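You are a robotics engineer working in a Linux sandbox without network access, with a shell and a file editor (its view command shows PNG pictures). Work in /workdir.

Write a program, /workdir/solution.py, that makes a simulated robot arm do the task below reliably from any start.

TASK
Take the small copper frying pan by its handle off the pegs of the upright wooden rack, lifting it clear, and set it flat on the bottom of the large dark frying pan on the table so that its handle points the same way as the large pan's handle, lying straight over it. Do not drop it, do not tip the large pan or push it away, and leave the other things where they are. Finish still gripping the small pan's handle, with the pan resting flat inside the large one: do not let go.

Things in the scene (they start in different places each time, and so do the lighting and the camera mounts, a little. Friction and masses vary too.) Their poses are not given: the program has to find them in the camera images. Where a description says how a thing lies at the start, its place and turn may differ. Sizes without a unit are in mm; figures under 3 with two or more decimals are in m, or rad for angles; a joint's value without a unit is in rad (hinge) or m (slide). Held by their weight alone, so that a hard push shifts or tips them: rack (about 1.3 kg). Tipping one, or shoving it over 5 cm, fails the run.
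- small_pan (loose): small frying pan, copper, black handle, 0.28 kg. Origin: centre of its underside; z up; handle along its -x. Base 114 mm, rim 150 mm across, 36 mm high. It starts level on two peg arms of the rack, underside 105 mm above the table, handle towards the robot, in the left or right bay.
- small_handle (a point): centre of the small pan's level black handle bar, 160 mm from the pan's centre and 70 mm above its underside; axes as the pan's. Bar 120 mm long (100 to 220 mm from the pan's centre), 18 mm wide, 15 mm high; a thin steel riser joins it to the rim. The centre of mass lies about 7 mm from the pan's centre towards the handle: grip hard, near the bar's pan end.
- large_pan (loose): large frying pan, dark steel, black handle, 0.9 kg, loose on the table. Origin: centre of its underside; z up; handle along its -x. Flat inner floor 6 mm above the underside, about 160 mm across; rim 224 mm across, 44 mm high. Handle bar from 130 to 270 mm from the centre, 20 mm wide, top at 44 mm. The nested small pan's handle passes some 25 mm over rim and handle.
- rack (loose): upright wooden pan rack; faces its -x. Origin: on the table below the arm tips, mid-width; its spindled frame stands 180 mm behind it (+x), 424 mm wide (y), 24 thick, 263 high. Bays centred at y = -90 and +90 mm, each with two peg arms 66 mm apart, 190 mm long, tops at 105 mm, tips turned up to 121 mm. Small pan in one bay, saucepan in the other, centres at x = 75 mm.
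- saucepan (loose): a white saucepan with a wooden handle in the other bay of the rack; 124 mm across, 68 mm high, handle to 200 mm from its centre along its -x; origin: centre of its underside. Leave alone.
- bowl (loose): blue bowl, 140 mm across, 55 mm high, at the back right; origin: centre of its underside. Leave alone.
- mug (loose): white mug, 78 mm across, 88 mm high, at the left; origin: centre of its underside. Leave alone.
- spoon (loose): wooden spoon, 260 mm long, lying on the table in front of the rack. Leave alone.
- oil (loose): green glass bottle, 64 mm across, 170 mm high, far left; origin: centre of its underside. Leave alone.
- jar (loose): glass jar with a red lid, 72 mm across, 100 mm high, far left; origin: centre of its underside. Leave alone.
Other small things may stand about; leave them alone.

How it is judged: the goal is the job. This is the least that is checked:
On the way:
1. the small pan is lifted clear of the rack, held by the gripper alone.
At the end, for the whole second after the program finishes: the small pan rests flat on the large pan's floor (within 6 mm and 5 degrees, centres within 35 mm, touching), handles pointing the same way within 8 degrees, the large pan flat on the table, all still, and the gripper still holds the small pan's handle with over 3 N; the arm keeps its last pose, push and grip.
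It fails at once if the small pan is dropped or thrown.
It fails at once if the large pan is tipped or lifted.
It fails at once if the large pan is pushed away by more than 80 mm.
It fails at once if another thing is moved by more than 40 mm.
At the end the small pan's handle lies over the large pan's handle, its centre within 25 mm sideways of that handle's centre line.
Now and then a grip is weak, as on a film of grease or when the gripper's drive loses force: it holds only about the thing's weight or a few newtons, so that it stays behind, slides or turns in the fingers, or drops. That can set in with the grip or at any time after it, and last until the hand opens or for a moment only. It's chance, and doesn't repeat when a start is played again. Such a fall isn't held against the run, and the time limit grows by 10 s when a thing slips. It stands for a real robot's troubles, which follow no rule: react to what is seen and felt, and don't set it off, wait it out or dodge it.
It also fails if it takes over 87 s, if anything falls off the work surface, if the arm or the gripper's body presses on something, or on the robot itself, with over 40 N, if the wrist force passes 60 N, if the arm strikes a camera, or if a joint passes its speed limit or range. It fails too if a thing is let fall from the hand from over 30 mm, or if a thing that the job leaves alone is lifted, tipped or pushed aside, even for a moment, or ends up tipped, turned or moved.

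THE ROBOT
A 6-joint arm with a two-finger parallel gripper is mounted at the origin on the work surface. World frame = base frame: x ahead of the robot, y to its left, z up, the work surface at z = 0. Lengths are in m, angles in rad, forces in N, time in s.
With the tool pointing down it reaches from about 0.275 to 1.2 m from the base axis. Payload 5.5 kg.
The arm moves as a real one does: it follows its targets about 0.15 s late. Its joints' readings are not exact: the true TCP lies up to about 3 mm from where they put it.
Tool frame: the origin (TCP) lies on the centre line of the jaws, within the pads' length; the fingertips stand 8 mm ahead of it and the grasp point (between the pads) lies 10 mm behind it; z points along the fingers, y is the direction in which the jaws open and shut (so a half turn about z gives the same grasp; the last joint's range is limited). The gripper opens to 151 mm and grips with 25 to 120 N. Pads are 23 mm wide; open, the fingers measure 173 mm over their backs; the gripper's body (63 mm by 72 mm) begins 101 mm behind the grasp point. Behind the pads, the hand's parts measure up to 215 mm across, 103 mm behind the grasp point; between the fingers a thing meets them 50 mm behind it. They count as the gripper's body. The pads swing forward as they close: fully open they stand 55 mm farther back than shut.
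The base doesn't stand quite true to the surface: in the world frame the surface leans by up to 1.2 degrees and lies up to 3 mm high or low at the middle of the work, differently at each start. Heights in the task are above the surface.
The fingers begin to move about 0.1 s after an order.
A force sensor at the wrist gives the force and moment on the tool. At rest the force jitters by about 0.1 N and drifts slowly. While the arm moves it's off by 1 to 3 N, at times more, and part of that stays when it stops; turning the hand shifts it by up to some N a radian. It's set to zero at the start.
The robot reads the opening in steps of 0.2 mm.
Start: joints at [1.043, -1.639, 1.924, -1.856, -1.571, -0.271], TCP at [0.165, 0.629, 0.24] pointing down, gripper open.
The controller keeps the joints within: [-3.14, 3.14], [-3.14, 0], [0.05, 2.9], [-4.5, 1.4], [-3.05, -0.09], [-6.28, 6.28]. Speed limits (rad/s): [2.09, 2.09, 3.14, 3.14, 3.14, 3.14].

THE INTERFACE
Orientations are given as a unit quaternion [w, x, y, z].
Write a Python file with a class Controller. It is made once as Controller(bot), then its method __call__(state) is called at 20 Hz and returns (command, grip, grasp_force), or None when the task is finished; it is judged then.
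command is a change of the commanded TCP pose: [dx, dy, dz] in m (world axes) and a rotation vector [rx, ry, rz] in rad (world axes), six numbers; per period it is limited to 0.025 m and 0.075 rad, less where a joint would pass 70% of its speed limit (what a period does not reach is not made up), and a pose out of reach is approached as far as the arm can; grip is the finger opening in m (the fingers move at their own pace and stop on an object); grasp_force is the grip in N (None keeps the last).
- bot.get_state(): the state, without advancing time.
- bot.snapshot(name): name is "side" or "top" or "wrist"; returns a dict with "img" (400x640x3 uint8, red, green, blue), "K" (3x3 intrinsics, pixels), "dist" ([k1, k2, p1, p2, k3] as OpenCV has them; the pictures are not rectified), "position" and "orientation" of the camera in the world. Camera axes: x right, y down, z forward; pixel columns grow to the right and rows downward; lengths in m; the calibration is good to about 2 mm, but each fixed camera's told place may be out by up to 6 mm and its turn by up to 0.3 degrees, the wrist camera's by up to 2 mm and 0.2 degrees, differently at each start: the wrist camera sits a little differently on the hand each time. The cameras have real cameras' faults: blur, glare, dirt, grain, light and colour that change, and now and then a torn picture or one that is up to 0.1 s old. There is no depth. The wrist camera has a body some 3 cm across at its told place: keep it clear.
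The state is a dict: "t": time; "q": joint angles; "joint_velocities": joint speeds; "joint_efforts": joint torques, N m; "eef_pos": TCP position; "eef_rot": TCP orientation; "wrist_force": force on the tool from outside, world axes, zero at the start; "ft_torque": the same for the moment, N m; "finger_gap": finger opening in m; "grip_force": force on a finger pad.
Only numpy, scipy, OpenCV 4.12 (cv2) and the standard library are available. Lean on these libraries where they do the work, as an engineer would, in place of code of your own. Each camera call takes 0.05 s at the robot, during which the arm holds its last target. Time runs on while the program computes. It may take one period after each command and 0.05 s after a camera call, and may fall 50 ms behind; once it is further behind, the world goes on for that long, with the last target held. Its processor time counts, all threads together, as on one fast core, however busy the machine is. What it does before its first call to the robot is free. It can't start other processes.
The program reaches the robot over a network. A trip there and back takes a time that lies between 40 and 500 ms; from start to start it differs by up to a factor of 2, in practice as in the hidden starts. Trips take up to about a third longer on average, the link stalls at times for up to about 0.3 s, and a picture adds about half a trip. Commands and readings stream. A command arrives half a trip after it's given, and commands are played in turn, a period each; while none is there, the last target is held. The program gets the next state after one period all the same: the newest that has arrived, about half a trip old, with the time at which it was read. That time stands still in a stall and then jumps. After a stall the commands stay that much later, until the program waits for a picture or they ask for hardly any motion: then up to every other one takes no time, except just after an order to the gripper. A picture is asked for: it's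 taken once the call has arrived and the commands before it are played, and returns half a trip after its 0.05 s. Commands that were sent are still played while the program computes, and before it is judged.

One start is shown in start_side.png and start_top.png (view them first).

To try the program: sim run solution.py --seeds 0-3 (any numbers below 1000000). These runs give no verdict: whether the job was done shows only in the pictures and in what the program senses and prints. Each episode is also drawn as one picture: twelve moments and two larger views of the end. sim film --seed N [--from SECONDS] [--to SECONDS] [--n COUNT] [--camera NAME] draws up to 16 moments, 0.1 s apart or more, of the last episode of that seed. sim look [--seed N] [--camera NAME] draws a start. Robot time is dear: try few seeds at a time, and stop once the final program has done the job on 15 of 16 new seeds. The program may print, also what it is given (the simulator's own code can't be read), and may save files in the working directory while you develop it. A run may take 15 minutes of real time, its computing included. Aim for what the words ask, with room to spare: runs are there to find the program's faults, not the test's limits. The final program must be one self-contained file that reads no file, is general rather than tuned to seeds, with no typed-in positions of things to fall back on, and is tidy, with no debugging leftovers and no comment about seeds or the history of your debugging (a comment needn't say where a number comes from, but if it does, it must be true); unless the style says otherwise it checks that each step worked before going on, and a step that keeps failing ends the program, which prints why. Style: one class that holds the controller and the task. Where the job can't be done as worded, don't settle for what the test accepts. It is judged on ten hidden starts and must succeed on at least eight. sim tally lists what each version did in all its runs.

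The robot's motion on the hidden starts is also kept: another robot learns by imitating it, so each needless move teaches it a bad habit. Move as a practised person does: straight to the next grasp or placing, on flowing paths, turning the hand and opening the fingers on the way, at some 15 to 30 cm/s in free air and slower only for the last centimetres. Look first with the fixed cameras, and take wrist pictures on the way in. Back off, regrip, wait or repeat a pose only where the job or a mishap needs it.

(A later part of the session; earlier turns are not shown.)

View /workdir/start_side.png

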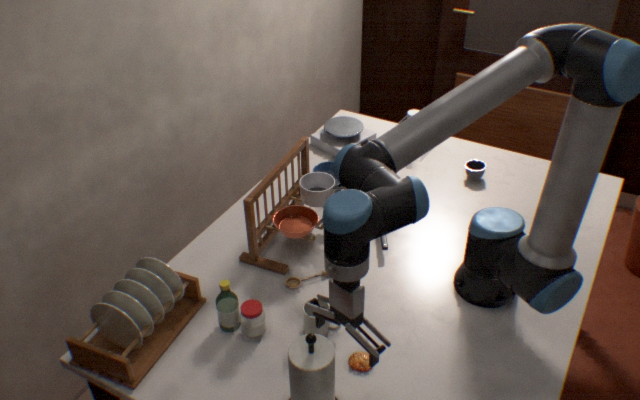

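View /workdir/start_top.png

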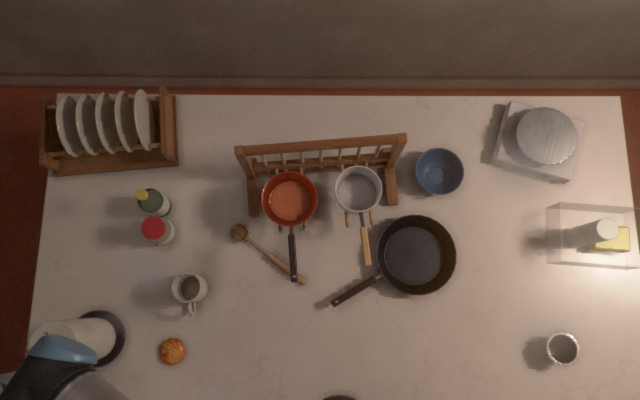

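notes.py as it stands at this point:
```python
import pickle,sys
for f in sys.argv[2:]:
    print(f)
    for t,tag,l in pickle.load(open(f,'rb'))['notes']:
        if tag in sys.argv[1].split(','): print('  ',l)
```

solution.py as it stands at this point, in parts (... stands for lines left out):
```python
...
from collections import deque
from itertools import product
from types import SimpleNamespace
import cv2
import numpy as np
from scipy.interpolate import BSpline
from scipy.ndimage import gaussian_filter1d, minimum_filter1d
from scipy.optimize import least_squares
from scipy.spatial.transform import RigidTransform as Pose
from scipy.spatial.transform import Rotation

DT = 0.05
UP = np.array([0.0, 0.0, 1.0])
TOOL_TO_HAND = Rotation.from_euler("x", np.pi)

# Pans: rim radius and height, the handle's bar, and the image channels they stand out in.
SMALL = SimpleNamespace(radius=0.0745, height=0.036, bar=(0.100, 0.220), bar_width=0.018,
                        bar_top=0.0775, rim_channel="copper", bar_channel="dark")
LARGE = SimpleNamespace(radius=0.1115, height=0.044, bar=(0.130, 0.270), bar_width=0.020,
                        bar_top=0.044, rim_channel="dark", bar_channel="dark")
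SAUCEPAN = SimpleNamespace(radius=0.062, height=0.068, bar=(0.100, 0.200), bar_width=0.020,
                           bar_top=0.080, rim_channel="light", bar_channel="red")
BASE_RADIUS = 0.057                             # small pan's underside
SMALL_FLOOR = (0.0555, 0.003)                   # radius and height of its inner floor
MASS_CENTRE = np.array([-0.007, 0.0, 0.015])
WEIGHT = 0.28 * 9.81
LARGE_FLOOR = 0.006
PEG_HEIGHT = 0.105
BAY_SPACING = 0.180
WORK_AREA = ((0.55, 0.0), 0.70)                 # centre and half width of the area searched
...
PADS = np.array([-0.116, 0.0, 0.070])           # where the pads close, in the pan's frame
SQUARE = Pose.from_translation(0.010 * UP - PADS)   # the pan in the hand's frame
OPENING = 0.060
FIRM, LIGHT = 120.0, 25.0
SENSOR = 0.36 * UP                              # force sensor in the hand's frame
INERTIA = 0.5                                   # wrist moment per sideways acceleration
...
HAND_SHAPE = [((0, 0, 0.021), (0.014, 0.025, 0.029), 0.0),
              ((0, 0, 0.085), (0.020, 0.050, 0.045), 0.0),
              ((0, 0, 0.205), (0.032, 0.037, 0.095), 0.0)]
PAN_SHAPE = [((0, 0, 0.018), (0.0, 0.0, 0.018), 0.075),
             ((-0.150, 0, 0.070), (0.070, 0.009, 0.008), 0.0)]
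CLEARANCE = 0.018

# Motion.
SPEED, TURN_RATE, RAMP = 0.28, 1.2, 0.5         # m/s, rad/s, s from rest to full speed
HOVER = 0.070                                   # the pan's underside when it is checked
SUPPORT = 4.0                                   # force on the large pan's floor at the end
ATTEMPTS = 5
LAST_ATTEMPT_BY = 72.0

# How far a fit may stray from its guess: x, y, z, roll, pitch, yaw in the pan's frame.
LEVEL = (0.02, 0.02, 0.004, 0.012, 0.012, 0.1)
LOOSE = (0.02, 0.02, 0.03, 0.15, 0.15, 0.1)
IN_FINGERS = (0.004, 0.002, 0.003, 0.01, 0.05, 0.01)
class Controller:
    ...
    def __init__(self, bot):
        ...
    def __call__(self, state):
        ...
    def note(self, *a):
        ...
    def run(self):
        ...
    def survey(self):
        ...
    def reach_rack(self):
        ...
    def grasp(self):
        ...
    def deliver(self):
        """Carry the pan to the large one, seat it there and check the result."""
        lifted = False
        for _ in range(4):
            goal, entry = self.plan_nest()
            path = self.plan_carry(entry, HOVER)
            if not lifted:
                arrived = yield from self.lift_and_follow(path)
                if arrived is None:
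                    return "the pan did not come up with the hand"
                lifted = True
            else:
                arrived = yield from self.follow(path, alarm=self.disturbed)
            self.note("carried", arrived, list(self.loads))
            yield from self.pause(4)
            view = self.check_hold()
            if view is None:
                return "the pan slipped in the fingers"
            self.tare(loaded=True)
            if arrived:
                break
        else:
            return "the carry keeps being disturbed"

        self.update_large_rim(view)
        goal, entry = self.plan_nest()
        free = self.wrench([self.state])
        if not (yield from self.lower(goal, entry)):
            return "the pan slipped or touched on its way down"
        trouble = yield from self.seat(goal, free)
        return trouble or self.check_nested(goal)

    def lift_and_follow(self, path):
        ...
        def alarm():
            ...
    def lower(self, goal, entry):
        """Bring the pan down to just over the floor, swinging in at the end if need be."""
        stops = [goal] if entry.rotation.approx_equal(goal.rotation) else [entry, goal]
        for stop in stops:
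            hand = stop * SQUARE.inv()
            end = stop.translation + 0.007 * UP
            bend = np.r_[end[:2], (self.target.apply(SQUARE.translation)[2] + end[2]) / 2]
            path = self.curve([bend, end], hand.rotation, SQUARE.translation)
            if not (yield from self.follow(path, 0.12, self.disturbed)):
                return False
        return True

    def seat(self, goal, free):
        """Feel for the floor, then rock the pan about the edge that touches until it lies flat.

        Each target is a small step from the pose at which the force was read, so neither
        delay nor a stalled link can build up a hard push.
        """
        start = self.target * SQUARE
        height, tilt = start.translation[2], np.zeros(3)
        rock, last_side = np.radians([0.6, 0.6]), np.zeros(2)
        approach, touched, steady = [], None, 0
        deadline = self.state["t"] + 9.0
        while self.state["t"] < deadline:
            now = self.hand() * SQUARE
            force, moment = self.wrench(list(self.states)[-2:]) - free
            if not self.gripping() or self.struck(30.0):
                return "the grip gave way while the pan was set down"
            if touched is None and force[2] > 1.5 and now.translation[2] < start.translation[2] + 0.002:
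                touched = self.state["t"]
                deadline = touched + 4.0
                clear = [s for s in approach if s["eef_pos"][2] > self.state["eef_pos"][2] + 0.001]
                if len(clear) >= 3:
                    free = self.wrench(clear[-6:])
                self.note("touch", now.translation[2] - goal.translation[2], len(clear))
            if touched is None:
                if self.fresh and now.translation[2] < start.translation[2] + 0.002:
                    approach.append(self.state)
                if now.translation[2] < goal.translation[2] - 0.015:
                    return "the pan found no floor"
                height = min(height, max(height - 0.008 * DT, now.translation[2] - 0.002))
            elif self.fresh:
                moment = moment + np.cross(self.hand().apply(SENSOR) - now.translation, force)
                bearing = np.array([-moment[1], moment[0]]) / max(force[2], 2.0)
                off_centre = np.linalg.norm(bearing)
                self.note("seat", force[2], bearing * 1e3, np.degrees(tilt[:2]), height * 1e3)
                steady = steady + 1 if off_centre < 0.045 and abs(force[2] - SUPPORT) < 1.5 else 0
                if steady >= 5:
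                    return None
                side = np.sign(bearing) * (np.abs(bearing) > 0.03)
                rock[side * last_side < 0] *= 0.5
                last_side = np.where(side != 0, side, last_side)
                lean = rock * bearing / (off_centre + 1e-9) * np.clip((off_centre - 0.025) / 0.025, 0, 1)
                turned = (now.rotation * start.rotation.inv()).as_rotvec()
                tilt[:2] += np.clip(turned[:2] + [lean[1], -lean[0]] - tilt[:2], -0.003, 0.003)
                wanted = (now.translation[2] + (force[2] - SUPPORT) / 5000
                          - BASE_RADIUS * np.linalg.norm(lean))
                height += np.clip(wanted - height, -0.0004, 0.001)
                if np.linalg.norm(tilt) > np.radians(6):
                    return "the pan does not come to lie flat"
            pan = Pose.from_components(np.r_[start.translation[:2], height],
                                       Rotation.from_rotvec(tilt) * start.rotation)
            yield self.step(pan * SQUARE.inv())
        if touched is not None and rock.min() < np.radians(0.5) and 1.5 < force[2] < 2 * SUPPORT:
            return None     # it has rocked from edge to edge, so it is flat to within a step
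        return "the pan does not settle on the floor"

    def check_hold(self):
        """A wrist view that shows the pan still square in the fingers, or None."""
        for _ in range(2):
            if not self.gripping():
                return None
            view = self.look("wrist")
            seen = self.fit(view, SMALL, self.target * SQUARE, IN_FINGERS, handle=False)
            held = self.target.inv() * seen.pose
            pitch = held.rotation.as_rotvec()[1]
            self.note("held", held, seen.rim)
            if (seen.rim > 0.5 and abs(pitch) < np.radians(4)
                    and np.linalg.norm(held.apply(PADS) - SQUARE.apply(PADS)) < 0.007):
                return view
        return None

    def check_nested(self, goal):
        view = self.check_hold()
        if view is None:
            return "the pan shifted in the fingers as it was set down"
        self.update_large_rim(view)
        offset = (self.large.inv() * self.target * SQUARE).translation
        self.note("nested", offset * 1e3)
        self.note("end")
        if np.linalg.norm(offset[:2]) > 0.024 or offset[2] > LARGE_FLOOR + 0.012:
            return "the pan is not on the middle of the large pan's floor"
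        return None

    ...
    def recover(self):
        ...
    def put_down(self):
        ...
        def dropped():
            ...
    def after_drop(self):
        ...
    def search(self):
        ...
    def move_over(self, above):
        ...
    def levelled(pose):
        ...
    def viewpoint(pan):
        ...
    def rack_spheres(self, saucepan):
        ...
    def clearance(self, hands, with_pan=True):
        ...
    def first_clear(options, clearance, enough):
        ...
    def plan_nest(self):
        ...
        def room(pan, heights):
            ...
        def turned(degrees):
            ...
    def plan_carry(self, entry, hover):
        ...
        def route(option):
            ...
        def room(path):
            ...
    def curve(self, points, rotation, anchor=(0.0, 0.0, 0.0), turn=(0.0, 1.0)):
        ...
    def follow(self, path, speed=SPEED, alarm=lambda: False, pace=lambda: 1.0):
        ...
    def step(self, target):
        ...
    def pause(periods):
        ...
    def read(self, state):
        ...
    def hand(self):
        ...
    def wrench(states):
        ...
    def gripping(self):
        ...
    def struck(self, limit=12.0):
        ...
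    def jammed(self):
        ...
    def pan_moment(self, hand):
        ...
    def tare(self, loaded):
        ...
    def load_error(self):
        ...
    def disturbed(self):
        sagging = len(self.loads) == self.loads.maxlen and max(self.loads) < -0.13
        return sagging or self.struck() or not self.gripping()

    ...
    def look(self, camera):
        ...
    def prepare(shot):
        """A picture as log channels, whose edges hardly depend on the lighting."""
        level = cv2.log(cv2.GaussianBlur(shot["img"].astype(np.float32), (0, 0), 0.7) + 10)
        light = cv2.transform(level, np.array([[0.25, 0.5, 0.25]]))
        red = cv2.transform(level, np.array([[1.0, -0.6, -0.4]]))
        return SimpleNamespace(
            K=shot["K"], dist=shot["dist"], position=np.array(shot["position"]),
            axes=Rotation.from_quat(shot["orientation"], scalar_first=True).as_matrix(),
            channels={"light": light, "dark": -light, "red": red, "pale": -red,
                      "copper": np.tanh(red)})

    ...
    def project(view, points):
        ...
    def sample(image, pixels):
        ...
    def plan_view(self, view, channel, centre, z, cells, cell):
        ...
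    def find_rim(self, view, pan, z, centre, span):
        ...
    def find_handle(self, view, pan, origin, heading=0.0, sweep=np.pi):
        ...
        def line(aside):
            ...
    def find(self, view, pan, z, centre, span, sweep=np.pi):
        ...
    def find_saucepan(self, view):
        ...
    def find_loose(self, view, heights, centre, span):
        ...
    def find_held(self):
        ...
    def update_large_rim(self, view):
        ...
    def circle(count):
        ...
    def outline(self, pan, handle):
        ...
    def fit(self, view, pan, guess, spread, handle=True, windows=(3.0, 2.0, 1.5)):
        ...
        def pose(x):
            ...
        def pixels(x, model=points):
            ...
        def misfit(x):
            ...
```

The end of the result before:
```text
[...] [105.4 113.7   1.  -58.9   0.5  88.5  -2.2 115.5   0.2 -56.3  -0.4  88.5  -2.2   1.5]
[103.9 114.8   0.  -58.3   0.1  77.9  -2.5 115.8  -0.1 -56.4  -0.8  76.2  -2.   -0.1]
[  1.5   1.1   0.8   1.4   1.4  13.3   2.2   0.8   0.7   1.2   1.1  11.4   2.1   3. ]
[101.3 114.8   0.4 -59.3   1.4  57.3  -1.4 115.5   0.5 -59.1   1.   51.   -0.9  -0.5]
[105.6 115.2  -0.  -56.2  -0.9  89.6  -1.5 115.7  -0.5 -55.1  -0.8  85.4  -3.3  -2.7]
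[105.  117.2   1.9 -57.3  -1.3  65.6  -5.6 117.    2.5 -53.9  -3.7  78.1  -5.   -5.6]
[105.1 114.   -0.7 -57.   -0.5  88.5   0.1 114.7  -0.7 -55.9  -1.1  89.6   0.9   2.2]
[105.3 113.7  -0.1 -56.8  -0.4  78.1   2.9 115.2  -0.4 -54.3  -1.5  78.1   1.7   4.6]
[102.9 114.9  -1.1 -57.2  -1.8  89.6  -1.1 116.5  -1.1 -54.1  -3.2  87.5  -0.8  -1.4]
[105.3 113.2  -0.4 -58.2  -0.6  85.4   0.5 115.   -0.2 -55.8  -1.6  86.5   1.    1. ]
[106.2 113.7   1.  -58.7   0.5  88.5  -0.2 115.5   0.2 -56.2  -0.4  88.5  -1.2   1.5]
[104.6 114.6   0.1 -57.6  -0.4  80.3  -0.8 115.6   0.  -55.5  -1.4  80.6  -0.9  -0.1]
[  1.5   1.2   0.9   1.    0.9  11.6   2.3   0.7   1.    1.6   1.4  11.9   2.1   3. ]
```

```bash
cd /workdir; python3 - <<'E'
s=open('solution.py').read()
def rep(a,b):
    global s
    assert s.count(a)==1,(s.count(a),a); s=s.replace(a,b)
rep('"red": red, "pale": -red,\n                      "copper": np.tanh(red)}','"red": red, "pale": -red}')
rep('bar_top=0.0775, rim_channel="copper"','bar_top=0.0775, rim_channel="red"')
rep('''seen.rim > 0.5 and abs(pitch) < np.radians(4)''','''seen.rim > 0.4 and abs(pitch) < np.radians(5.5)''')
rep('SQUARE.apply(PADS)) < 0.007','SQUARE.apply(PADS)) < 0.008')
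rep("SUPPORT = 4.0 ","SUPPORT = 5.5 ")
rep("SPEED, TURN_RATE, RAMP = 0.28, 1.2","SPEED, TURN_RATE, RAMP = 0.28, 1.3")
rep("end = stop.translation + 0.007 * UP","end = stop.translation + 0.0065 * UP")
rep('''        sagging = len(self.loads) == self.loads.maxlen and max(self.loads) < -0.13
        return sagging or self.struck() or not self.gripping()''','''        sagging = len(self.loads) == self.loads.maxlen and max(self.loads) < -0.14
        unloaded = len(self.loads) > 0 and self.loads[-1] < -0.22
        return sagging or unloaded or self.struck() or not self.gripping()''')
a=s.index("    def seat(self"); b=s.index("    def check_hold")
s=s[:a]+'''    def touch_down(self, goal, free):
        """Feel for the floor. Returns the wrench just before the touch, or None if there is none.

        The target leads the measured height only a little, so that neither delay nor a
        stalled link can build up a hard push.
        """
        start = self.target.translation[2]
        deepest = (goal * SQUARE.inv()).translation[2] - 0.015
        creeping = []
        deadline = self.state["t"] + 8.0
        while self.state["t"] < deadline and self.gripping():
            height = self.state["eef_pos"][2]
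            push = self.state["wrist_force"][2] - free[0, 2]
            if push > (1.8 if height < start + 0.002 else 5.0):
                clear = [s for s in creeping if s["eef_pos"][2] > height + 0.001]
                self.note("touch", height - deepest - 0.015, len(clear))
                return self.wrench(clear[-6:]) if len(clear) >= 3 else free
            if height < deepest:
                break
            if self.fresh and height < start + 0.002:
                creeping.append(self.state)
            drop = np.clip(self.target.translation[2] - (height - 0.0022), 0.0, 0.008 * DT)
            yield self.step(Pose.from_translation(-drop * UP) * self.target)
        return None

    def seat(self, free):
        """Rock the pan about the edge that touches until it bears on the middle of its base.

        The target is drawn towards a pose one small step from where the force was read.
        """
        start = self.target * SQUARE
        height, tilt = start.translation[2], np.zeros(2)
        steady, deadline = 0, self.state["t"] + 3.5
        while self.gripping() and not self.struck(30.0):
            if self.fresh:
                now = self.hand() * SQUARE
                force, moment = self.wrench(list(self.states)[-2:]) - free
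                moment += np.cross(self.hand().apply(SENSOR) - now.translation, force)
                lever = moment[:2] / max(force[2], SUPPORT / 2)
                off_centre = np.linalg.norm(lever)
                error = force[2] - SUPPORT
                self.note("seat", force[2], lever * 1e3, np.degrees(tilt), height * 1e3)
                steady = steady + 1 if off_centre < 0.045 and abs(error) < 2.0 else 0
                if steady >= 4:
                    return True
                if self.state["t"] > deadline:
                    return abs(error) < 3.0 and np.linalg.norm(tilt) < 0.95 * MAX_LEAN
                rock = np.radians(0.8) * np.clip((off_centre - 0.025) / 0.03, 0, 1)
                turned = (now.rotation * start.rotation.inv()).as_rotvec()[:2]
                tilt += 0.25 * (turned + rock * lever / (off_centre + 1e-9) - tilt)
                tilt *= min(1.0, MAX_LEAN / (np.linalg.norm(tilt) + 1e-9))
                height += 0.3 * (now.translation[2] + error / 6000 - 0.5 * BASE_RADIUS * rock - height)
            pan = Pose.from_components(np.r_[start.translation[:2], height],
                                       Rotation.from_rotvec([*tilt, 0.0]) * start.rotation)
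            yield self.step(pan * SQUARE.inv())
        return False

'''+s[b:]
rep('''        trouble = yield from self.seat(goal, free)
        return trouble or self.check_nested(goal)''','''        free = yield from self.touch_down(goal, free)
        if free is None or not (yield from self.seat(free)):
            return "the pan did not come to rest flat on the floor"
        return self.check_nested()''')
rep("def check_nested(self, goal)","def check_nested(self)")
rep("ATTEMPTS = 5","MAX_LEAN = np.radians(3.5)                      # most that the hand leans to seat the pan\nATTEMPTS = 5")
open('solution.py','w').write(s)
E
mv data/r_* old/; cat solution.py devtail.py > dev.py; sim run dev.py --seeds 16-21 | grep -v drawn;  python3 notes.py seat data/r_* | awk 'NR%2==0 || !/seat/'
```

```text
seed 16: ran (30.7 s, 0.38 s of it while the program computed)
  peaks (forces smoothed over 0.04 s; joint_speed as a share of its limit): {'wrist_N': 9.94, 'joint_speed': 0.56}
  printed:
    data/r_1799219347866519669.pkl
    0.36 top [694.9  60.7 104.8][-0.1 -0.1 13.4] [ 489.8 -126.3   -0.8][-0.   0.1 80.7] [665.1 231.8 105. ][ 0.   0.  10.1]
    4.48 wrist [698.5  65.4 106.3][-0.4  0.  22.5]
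    5.93 closed F=[-4.  -0.1  7.3] M=[-0.107  0.656 -0.025] gap=0.0125 g=116 z=0.1667
    5.93 carry 0.026 0.18
    6.63 lifted 0.01 [-0.712 -0.388 -0.168 -0.066]
    8.65 carried True [-0.029 -0.074 -0.099 -0.098]
    9.43 held [115.2  -0.6 -53.7][-0.5 -1.8 -0. ] 0.896
    9.43 large 0.69 0.75 [ 3.034 -0.952  5.185]
    12.18 touch 0.0 28.0
    Recovering: the pan did not come to rest flat on the floor.
    16.48 findheld 0.842 [115.5  -0.9 -52.6][-1.5 -2.7  0.2] 0.885
    16.48 slipped [115.5  -0.9 -52.6][-1.5 -2.7  0.2]
    19.23 loose 0.862 [ 502.4 -104.8   11.1][-0.5  0.6 79.8] 0.875 1.0
    19.23 again [ 502.4 -104.8   11.1][-0.5  0.6 79.8]
    20.77 closed F=[-0.8 -1.8  6.8] M=[-0.385  0.187 -0.02 ] gap=0.0141 g=80 z=0.0714
    21.38 lifted 0.008 [-0.764 -0.581 -0.349  0.006]
    22.02 carried True [ 0.001  0.001 -0.004 -0.012]
    22.63 held [115.1   0.2 -57.8][-0.4 -1.1  0.1] 0.896
    22.63 large 0.711 0.75 [-0.251 -0.357  1.492]
    25.18 touch 0.002 24.0
    29.18 held [115.6  -0.1 -55.1][-0.4 -2.3  0.1] 0.896
    29.18 large 0.63 0.667 [-0.465  0.2    0.657]
    29.18 nested [-0.124 -0.491  5.322]
    29.18 end F=[-1.6 -0.1  8.4] M=[0.31  0.675 0.102] gap=0.0115 g=127 z=0.0719
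    Done: the small pan rests flat in the large one, still gripped.
seed 17: ran (17.05 s, 0.23 s of it while the program computed)
  peaks (forces smoothed over 0.04 s; joint_speed as a share of its limit): {'wrist_N': 8.17, 'joint_speed': 0.47}
  printed:
    data/r_1799219347667342282.pkl
    0.29 top [608.8  13.8 105.3][ 0.1 -0.1  3.9] [ 550.6 -270.8   -1.4][  -0.3    0.1 -153.6] [608.7 187.4 105. ][0.  0.  3.1]
    4.34 wrist [620.6   6.  107.4][ 0.2 -0.   3.5]
    5.71 closed F=[-1.9 -0.2  7.4] M=[0.148 0.663 0.066] gap=0.0121 g=103 z=0.1677
    5.71 carry 0.001 0.28
    6.33 lifted 0.005 [-0.744 -0.627 -0.268 -0.08 ]
    10.02 carried False [-0.028 -0.534 -0.684 -0.763]
    10.71 held [114.7  -0.2 -56.8][-0.3 -0.8  0. ] 0.875
    10.91 carried True [ 0.013  0.005  0.    -0.005]
    11.52 held [114.5   0.  -58.1][-0.2 -0.6  0. ] 0.885
    11.52 large 0.678 0.75 [-2.841  1.219 -1.733]
    13.66 touch 0.003 14.0
    15.55 held [115.    0.2 -56.8][-0.3 -1.4  0.1] 0.875
    15.55 large 0.55 0.667 [-0.23   0.207  0.074]
    15.55 nested [-0.114  0.288  7.646]
    15.55 end F=[-0.1 -1.2  2.2] M=[0.139 0.101 0.041] gap=0.0103 g=128 z=0.0665
    Done: the small pan rests flat in the large one, still gripped.
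seed 18: ran (14.13 s, 0.23 s of it while the program computed)
  peaks (forces smoothed over 0.04 s; joint_speed as a share of its limit): {'wrist_N': 7.85, 'joint_speed': 0.37}
  printed:
    data/r_1799219347673142800.pkl
    0.28 top [619.7  54.9 106.2][ 0.2 -0.4 -5. ] [ 552.5 -361.    -1.6][  0.1   0.1 -95.1] [617.3 226.3 105. ][ 0.   0.  -6.3]
    4.18 wrist [620.7  50.9 107.6][-0.   0.1 -5.3]
    5.61 closed F=[-1.6  0.4  7.7] M=[ 0.093  0.669 -0.032] gap=0.0113 g=119 z=0.1678
    5.61 carry 0.022 0.18
    6.26 lifted 0.007 [-0.686 -0.468 -0.141 -0.01 ]
    8.76 carried True [0.012 0.013 0.022 0.03 ]
    9.37 held [114.6  -1.  -55. ][ 0.  -2.4 -0.1] 0.844
    9.37 large 0.669 0.667 [ 1.657 -0.909  2.135]
    11.57 touch 0.002 18.0
    12.65 held [115.1  -0.5 -55.2][-0.1 -1.7 -0. ] 0.812
    12.65 large 0.532 0.542 [-1.251 -3.147 -1.037]
    12.65 nested [-3.246  0.968  8.427]
    12.65 end F=[1.4 0.2 1.8] M=[ 0.358  0.052 -0.07 ] gap=0.0105 g=127 z=0.0691
    Done: the small pan rests flat in the large one, still gripped.
seed 19: ran (15.15 s, 0.23 s of it while the program computed)
  peaks (forces smoothed over 0.04 s; joint_speed as a share of its limit): {'wrist_N': 5.39, 'joint_speed': 0.52}
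  printed:
    data/r_1799219347737006296.pkl
    0.29 top [641.2 126.  105.7][ 0.1 -0.3  4.6] [ 487.7 -306.6   -1.4][ -0.2  -0.5 131.2] [657.7 -51.5 105. ][ 0.   0.  -1.2]
    3.94 wrist [640.6 118.8 104.5][-0.2 -0.1  4. ]
    5.36 closed F=[1.4 0.2 4.4] M=[ 0.225 -0.65   0.021] gap=0.0115 g=125 z=0.1649
    5.36 carry 0.02 0.22
    5.90 lifted 0.009 [-0.618 -0.488 -0.189 -0.067]
    9.04 carried True [-0.039 -0.043 -0.033 -0.013]
    9.57 held [115.6   1.  -56. ][-0.2 -1.8  0.2] 0.74
    9.57 large 0.663 0.75 [-1.186 -2.368 -2.811]
    12.23 touch -0.0 25.0
    13.68 held [116.2   0.5 -56.9][-0.1 -0.9  0.1] 0.688
    13.68 large 0.602 0.667 [-0.35   0.159 -0.214]
    13.68 nested [-0.35  -0.158  4.331]
    13.68 end F=[-0.3 -0.5  1. ] M=[-0.088 -0.118  0.004] gap=0.0115 g=126 z=0.0621
    Done: the small pan rests flat in the large one, still gripped.
seed 20: ran (13.43 s, 0.23 s of it while the program computed)
  peaks (forces smoothed over 0.04 s; joint_speed as a share of its limit): {'wrist_N': 8.94, 'joint_speed': 0.56}
  printed:
    data/r_1799219370542893799.pkl
    0.26 top [648.9  79.5 106.6][-0.1 -0.4 12. ] [ 463.  -192.7   -0.2][ -0.2  -0.1 104.6] [615.6 257.6 105. ][0.  0.  7.7]
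    4.13 wrist [652.7  83.8 106.9][-0.4  0.1 12. ]
    5.47 closed F=[-1.1 -0.8  8.3] M=[-0.029  0.588  0.044] gap=0.0113 g=119 z=0.1673
    5.47 carry 0.027 0.18
    6.03 lifted 0.006 [-0.802 -0.712 -0.337 -0.085]
    8.47 carried True [-0.009  0.     0.01   0.023]
    9.03 held [114.9  -0.5 -57.2][-0.3 -1.4 -0. ] 0.854
    9.03 large 0.69 0.75 [-0.016  1.994  2.445]
    10.97 touch 0.003 13.0
    11.96 held [114.9  -0.8 -57.3][-0.5 -1.5 -0. ] 0.865
    11.96 large 0.611 0.667 [-0.242  0.132  0.893]
    11.96 nested [-0.189 -0.201  7.675]
    11.96 end F=[-1.  -0.2  0.3] M=[-0.048 -0.049 -0.017] gap=0.0107 g=127 z=0.0724
    Done: the small pan rests flat in the large one, still gripped.
seed 21: ran (14.98 s, 0.22 s of it while the program computed)
  peaks (forces smoothed over 0.04 s; joint_speed as a share of its limit): {'wrist_N': 4.92, 'joint_speed': 0.51}
  printed:
    data/r_1799219370855134124.pkl
    0.28 top [601.  292.  105.2][ 0.1 -0.2 15.6] [ 588.3 -148.    -1. ][ -0.2  -0.2 139.4] [641.3 112.6 105. ][ 0.   0.  11.8]
    3.60 wrist [597.5 284.  106.3][-0.1  0.4 15.3]
    5.05 closed F=[-2.2 -0.8  6.5] M=[-0.206  0.577  0.006] gap=0.0133 g=97 z=0.1665
    5.05 carry 0.019 0.22
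    5.65 lifted 0.007 [-0.724 -0.614 -0.283 -0.008]
    8.73 carried True [0.047 0.053 0.051 0.059]
    9.41 held [115.8  -0.1 -57.5][-0.5 -0.7  0.1] 0.896
    9.41 large 0.665 0.75 [-0.461  3.436  4.244]
    11.36 touch 0.004 13.0
    13.50 held [116.3  -0.1 -57.1][-0.5 -1.5  0.1] 0.885
    13.50 large 0.567 0.667 [-0.489 -0.203  1.195]
    13.50 nested [-0.24  -0.473  6.213]
    13.50 end F=[ 0.  -0.5  0.7] M=[-0.137  0.017  0.046] gap=0.0115 g=125 z=0.0702
    Done: the small pan rests flat in the large one, still gripped.
6 run
data/r_1799219347667342282.pkl
   13.66 seat 2.263 [ 52.077 -47.896] [0. 0.] 4.026
   13.77 seat 5.336 [ 42.825 -51.137] [ 0.248 -0.25 ] 4.554
   13.85 seat 7.367 [ 43.209 -47.266] [ 0.356 -0.425] 4.845
   13.96 seat 9.507 [ 46.907 -46.48 ] [ 0.436 -0.512] 5.002
   14.06 seat 9.93 [ 39.623 -43.332] [ 0.485 -0.567] 5.119
   14.13 seat 7.78 [ 51.147 -28.369] [ 0.56  -0.627] 5.104
   14.27 seat 5.765 [ 25.008 -38.949] [ 0.646 -0.636] 5.0
   14.32 seat 4.388 [ 32.581 -39.667] [ 0.665 -0.772] 4.825
   14.47 seat 2.902 [-20.619  -6.364] [ 0.643 -0.779] 4.746
   14.56 seat 2.472 [ 9.531 11.298] [ 0.575 -0.686] 4.705
   14.66 seat 2.51 [ 8.018 28.473] [ 0.57  -0.649] 4.644
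   14.72 seat 2.771 [  1.408 -10.776] [ 0.598 -0.632] 4.542
   14.93 seat 3.408 [-5.225 -2.58 ] [ 0.618 -0.674] 4.511
   15.06 seat 4.218 [ 5.961 -3.043] [ 0.608 -0.692] 4.522
   15.17 seat 4.699 [13.441  7.242] [ 0.595 -0.679] 4.55
data/r_1799219347673142800.pkl
   11.57 seat 2.314 [ 22.949 -15.408] [0. 0.] 6.927
   11.68 seat 4.953 [ 38.866 -28.825] [ 0.091 -0.04 ] 7.604
   11.77 seat 7.029 [ 44.952 -12.985] [ 0.291 -0.164] 7.87
   11.85 seat 9.189 [ 53.64  -24.985] [ 0.452 -0.199] 8.025
   11.97 seat 9.93 [ 47.643 -20.026] [ 0.558 -0.288] 8.137
   12.07 seat 6.087 [ 38.569 -18.798] [ 0.57  -0.298] 8.169
   12.18 seat 4.369 [ 29.293 -15.967] [ 0.565 -0.299] 7.997
data/r_1799219347737006296.pkl
   12.28 seat 2.383 [ 13.317 -29.797] [ 0.021 -0.031] -0.038
   12.39 seat 4.262 [ -6.405 -57.22 ] [ 0.034 -0.217] 0.29
   12.47 seat 6.216 [-20.107 -49.273] [-0.076 -0.466] 0.353
   12.57 seat 7.957 [ -6.376 -39.063] [-0.133 -0.511] 0.415
   12.69 seat 6.889 [  1.901 -44.606] [-0.124 -0.513] 0.499
   12.78 seat 5.553 [ -2.929 -57.375] [-0.056 -0.636] 0.44
   12.89 seat 4.649 [ -5.19  -45.764] [-0.111 -0.873] 0.261
   12.99 seat 4.059 [-25.961 -44.378] [-0.172 -0.944] 0.191
   13.09 seat 3.875 [-29.345 -47.521] [-0.288 -1.025] 0.096
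   13.17 seat 3.534 [-37.999 -18.987] [-0.431 -1.121] -0.047
   13.28 seat 3.736 [-18.755 -33.514] [-0.422 -1.048] -0.048
data/r_1799219347866519669.pkl
   12.24 seat 3.479 [-80.641 -20.733] [-0.099 -0.057] 9.109
   12.37 seat 7.434 [-63.599  -5.732] [-0.407 -0.098] 9.53
   12.46 seat 9.797 [-54.398  -4.547] [-0.592 -0.09 ] 9.837
   12.57 seat 12.131 [-53.965   9.625] [-0.681 -0.072] 10.069
   12.71 seat 10.708 [-52.1    10.711] [-0.76  -0.004] 10.229
   12.82 seat 6.018 [-24.122  20.854] [-0.779  0.02 ] 10.173
   12.92 seat 4.102 [-44.181   0.409] [-0.767  0.011] 9.958
   13.03 seat 2.791 [20.263 30.691] [-0.859  0.007] 9.73
   13.07 seat 1.826 [45.41   2.554] [-0.562  0.079] 9.505
   13.21 seat 1.683 [42.529 -9.97 ] [-0.334 -0.04 ] 9.327
   13.32 seat 1.92 [59.656 12.666] [-0.301 -0.003] 9.298
   13.39 seat 2.372 [47.646 -9.716] [-0.166  0.011] 9.166
   13.52 seat 3.889 [-11.918  52.093] [-0.247  0.051] 9.169
   13.60 seat 6.998 [-36.536  35.393] [-0.55   0.332] 9.219
   13.71 seat 8.836 [-44.683  12.425] [-0.753  0.337] 9.489
   13.82 seat 9.966 [-46.257  20.458] [-0.833  0.283] 9.733
   13.93 seat 10.31 [-42.165   8.956] [-0.867  0.24 ] 9.899
   14.03 seat 8.325 [-36.786  -2.349] [-0.79  0.2 ] 10.029
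   14.12 seat 6.257 [-19.124 -12.739] [-0.832  0.189] 9.892
   14.22 seat 3.431 [ -6.874 -14.499] [-0.764  0.228] 9.772
   14.32 seat 2.309 [ 63.6   -16.528] [-0.598  0.174] 9.409
   14.43 seat 1.884 [ 64.073 -24.68 ] [-0.356  0.113] 9.168
   14.53 seat 1.994 [ 47.254 -47.76 ] [-0.246 -0.   ] 9.048
   14.61 seat 2.127 [ 53.322 -25.606] [-0.218 -0.132] 8.966
   14.70 seat 5.439 [-41.276  -7.79 ] [-0.309 -0.046] 9.044
   14.82 seat 8.58 [-55.878  12.785] [-0.694  0.048] 9.254
   14.93 seat 10.893 [-47.102  13.151] [-0.896  0.131] 9.537
   15.03 seat 11.617 [-44.539  11.792] [-0.896  0.113] 9.863
   15.12 seat 10.098 [-40.965  12.523] [-0.89   0.092] 10.025
   15.21 seat 7.576 [-31.137   0.474] [-0.861  0.06 ] 10.019
   15.33 seat 3.819 [-3.472 -0.617] [-0.852  0.052] 9.854
   15.42 seat 2.337 [ 71.761 -20.297] [-0.663 -0.009] 9.471
   15.53 seat 1.888 [ 89.827 -16.071] [-0.412 -0.038] 9.198
   15.58 seat 1.915 [ 85.956 -14.79 ] [-0.266 -0.027] 9.101
   15.71 seat 2.246 [71.226 10.806] [-0.179 -0.04 ] 9.032
   25.22 seat 3.053 [-50.166 -13.741] [0.001 0.002] 11.169
   25.32 seat 5.131 [-53.515  -2.176] [-0.332 -0.033] 11.541
   25.43 seat 8.619 [-45.474  -4.646] [-0.496 -0.052] 11.814
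   25.52 seat 11.344 [-45.243   9.171] [-0.538 -0.046] 12.074
   25.62 seat 10.079 [-39.414   7.038] [-0.557  0.008] 12.259
   25.73 seat 6.787 [-29.323   8.227] [-0.536  0.001] 12.269
   25.82 seat 3.609 [ 6.534 13.593] [-0.556  0.021] 12.098
   25.93 seat 2.183 [67.377 14.191] [-0.318 -0.033] 11.714
   26.03 seat 1.981 [76.244  8.859] [-0.065  0.037] 11.456
   26.12 seat 1.864 [78.532  8.736] [0.077 0.05 ] 11.358
   26.23 seat 2.242 [75.343 26.604] [0.157 0.066] 11.31
   26.33 seat 4.688 [-6.952 37.694] [0.218 0.151] 11.212
   26.43 seat 8.381 [-58.141  20.27 ] [-0.178  0.256] 11.469
   26.50 seat 9.771 [-52.004  10.258] [-0.493  0.228] 11.744
   26.60 seat 10.768 [-57.968  13.003] [-0.619  0.215] 11.952
   26.69 seat 11.101 [-49.725   7.358] [-0.663  0.201] 12.153
   26.81 seat 8.466 [-49.047  24.587] [-0.64   0.232] 12.234
   26.93 seat 5.354 [-44.841  19.84 ] [-0.752  0.36 ] 12.043
   27.02 seat 2.606 [64.394 -1.741] [-0.725  0.338] 11.807
   27.12 seat 2.34 [51.958 25.659] [-0.309  0.323] 11.441
   27.21 seat 2.132 [90.648 -2.651] [-0.115  0.391] 11.325
   27.27 seat 2.532 [ 94.018 -23.498] [-0.012  0.301] 11.277
   27.42 seat 3.178 [ 34.841 -36.543] [0.015 0.21 ] 11.26
   27.52 seat 5.31 [-28.956  -8.303] [-0.083  0.042] 11.203
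   27.58 seat 8.505 [-38.826  -1.173] [-0.317  0.166] 11.488
   27.73 seat 9.822 [-55.693   6.406] [-0.523  0.241] 11.733
   27.79 seat 10.369 [-44.551  11.873] [-0.662  0.292] 11.945
   27.93 seat 10.043 [-47.006  14.012] [-0.654  0.325] 12.091
   27.99 seat 7.901 [-50.915   1.385] [-0.73   0.292] 12.085
   28.13 seat 4.204 [ 4.004 -4.576] [-0.805  0.214] 11.943
   28.23 seat 2.498 [ 98.436 -27.303] [-0.478  0.177] 11.598
   28.33 seat 2.619 [ 46.773 -13.538] [-0.198  0.109] 11.36
   28.43 seat 2.286 [ 78.986 -22.072] [-0.086  0.127] 11.291
   28.52 seat 2.75 [ 54.013 -36.236] [-0.041  0.058] 11.243
   28.63 seat 2.677 [ 74.921 -42.067] [-0.031 -0.044] 11.194
   28.73 seat 7.022 [-38.827  -3.655] [-0.111 -0.061] 11.241
data/r_1799219370542893799.pkl
   10.97 seat 2.209 [-64.332 -29.527] [0. 0.] 9.571
   11.06 seat 5.795 [-59.765 -25.464] [-0.336 -0.112] 10.145
   11.18 seat 9.646 [-51.143 -29.556] [-0.505 -0.248] 10.518
   11.24 seat 11.88 [-51.319 -22.224] [-0.626 -0.308] 10.796
   11.37 seat 10.746 [-53.465 -22.469] [-0.717 -0.331] 10.948
   11.47 seat 7.28 [-29.212  -8.546] [-0.826 -0.358] 10.903
   11.56 seat 5.059 [-18.002  -2.895] [-0.699 -0.307] 10.86
data/r_1799219370855134124.pkl
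   11.39 seat 1.645 [-12.54   60.619] [-0.019  0.202] 11.391
   11.51 seat 2.09 [-16.11   49.858] [-0.082  0.457] 11.656
   11.59 seat 2.838 [-53.675  81.182] [-0.169  0.571] 11.614
   11.65 seat 3.273 [-49.06  64.1 ] [-0.318  0.589] 11.466
   11.81 seat 3.449 [-8.151 77.539] [-0.363  0.659] 11.203
   11.91 seat 2.795 [14.131 59.858] [-0.219  0.855] 10.993
   12.01 seat 2.821 [25.657 41.953] [-0.041  1.005] 10.837
   12.11 seat 3.071 [12.147 34.056] [-0.034  1.03 ] 10.796
   12.20 seat 2.974 [17.696 15.627] [-0.099  0.928] 10.813
   12.31 seat 3.157 [32.262 38.986] [-0.175  0.844] 10.774
   12.41 seat 4.469 [-10.284   9.334] [0.015 1.129] 10.492
   12.51 seat 6.02 [-41.582 -25.27 ] [-0.1    1.025] 10.64
   12.60 seat 4.573 [-34.745  12.491] [-0.35   0.867] 10.642
   12.71 seat 5.112 [-38.182 -18.762] [-0.32   0.946] 10.588
   12.80 seat 7.223 [-46.059 -28.635] [-0.468  0.813] 10.582
   12.90 seat 6.857 [-27.538 -27.806] [-0.536  0.735] 10.692
   13.00 seat 3.844 [ -3.137 -20.876] [-0.486  0.718] 10.686
```

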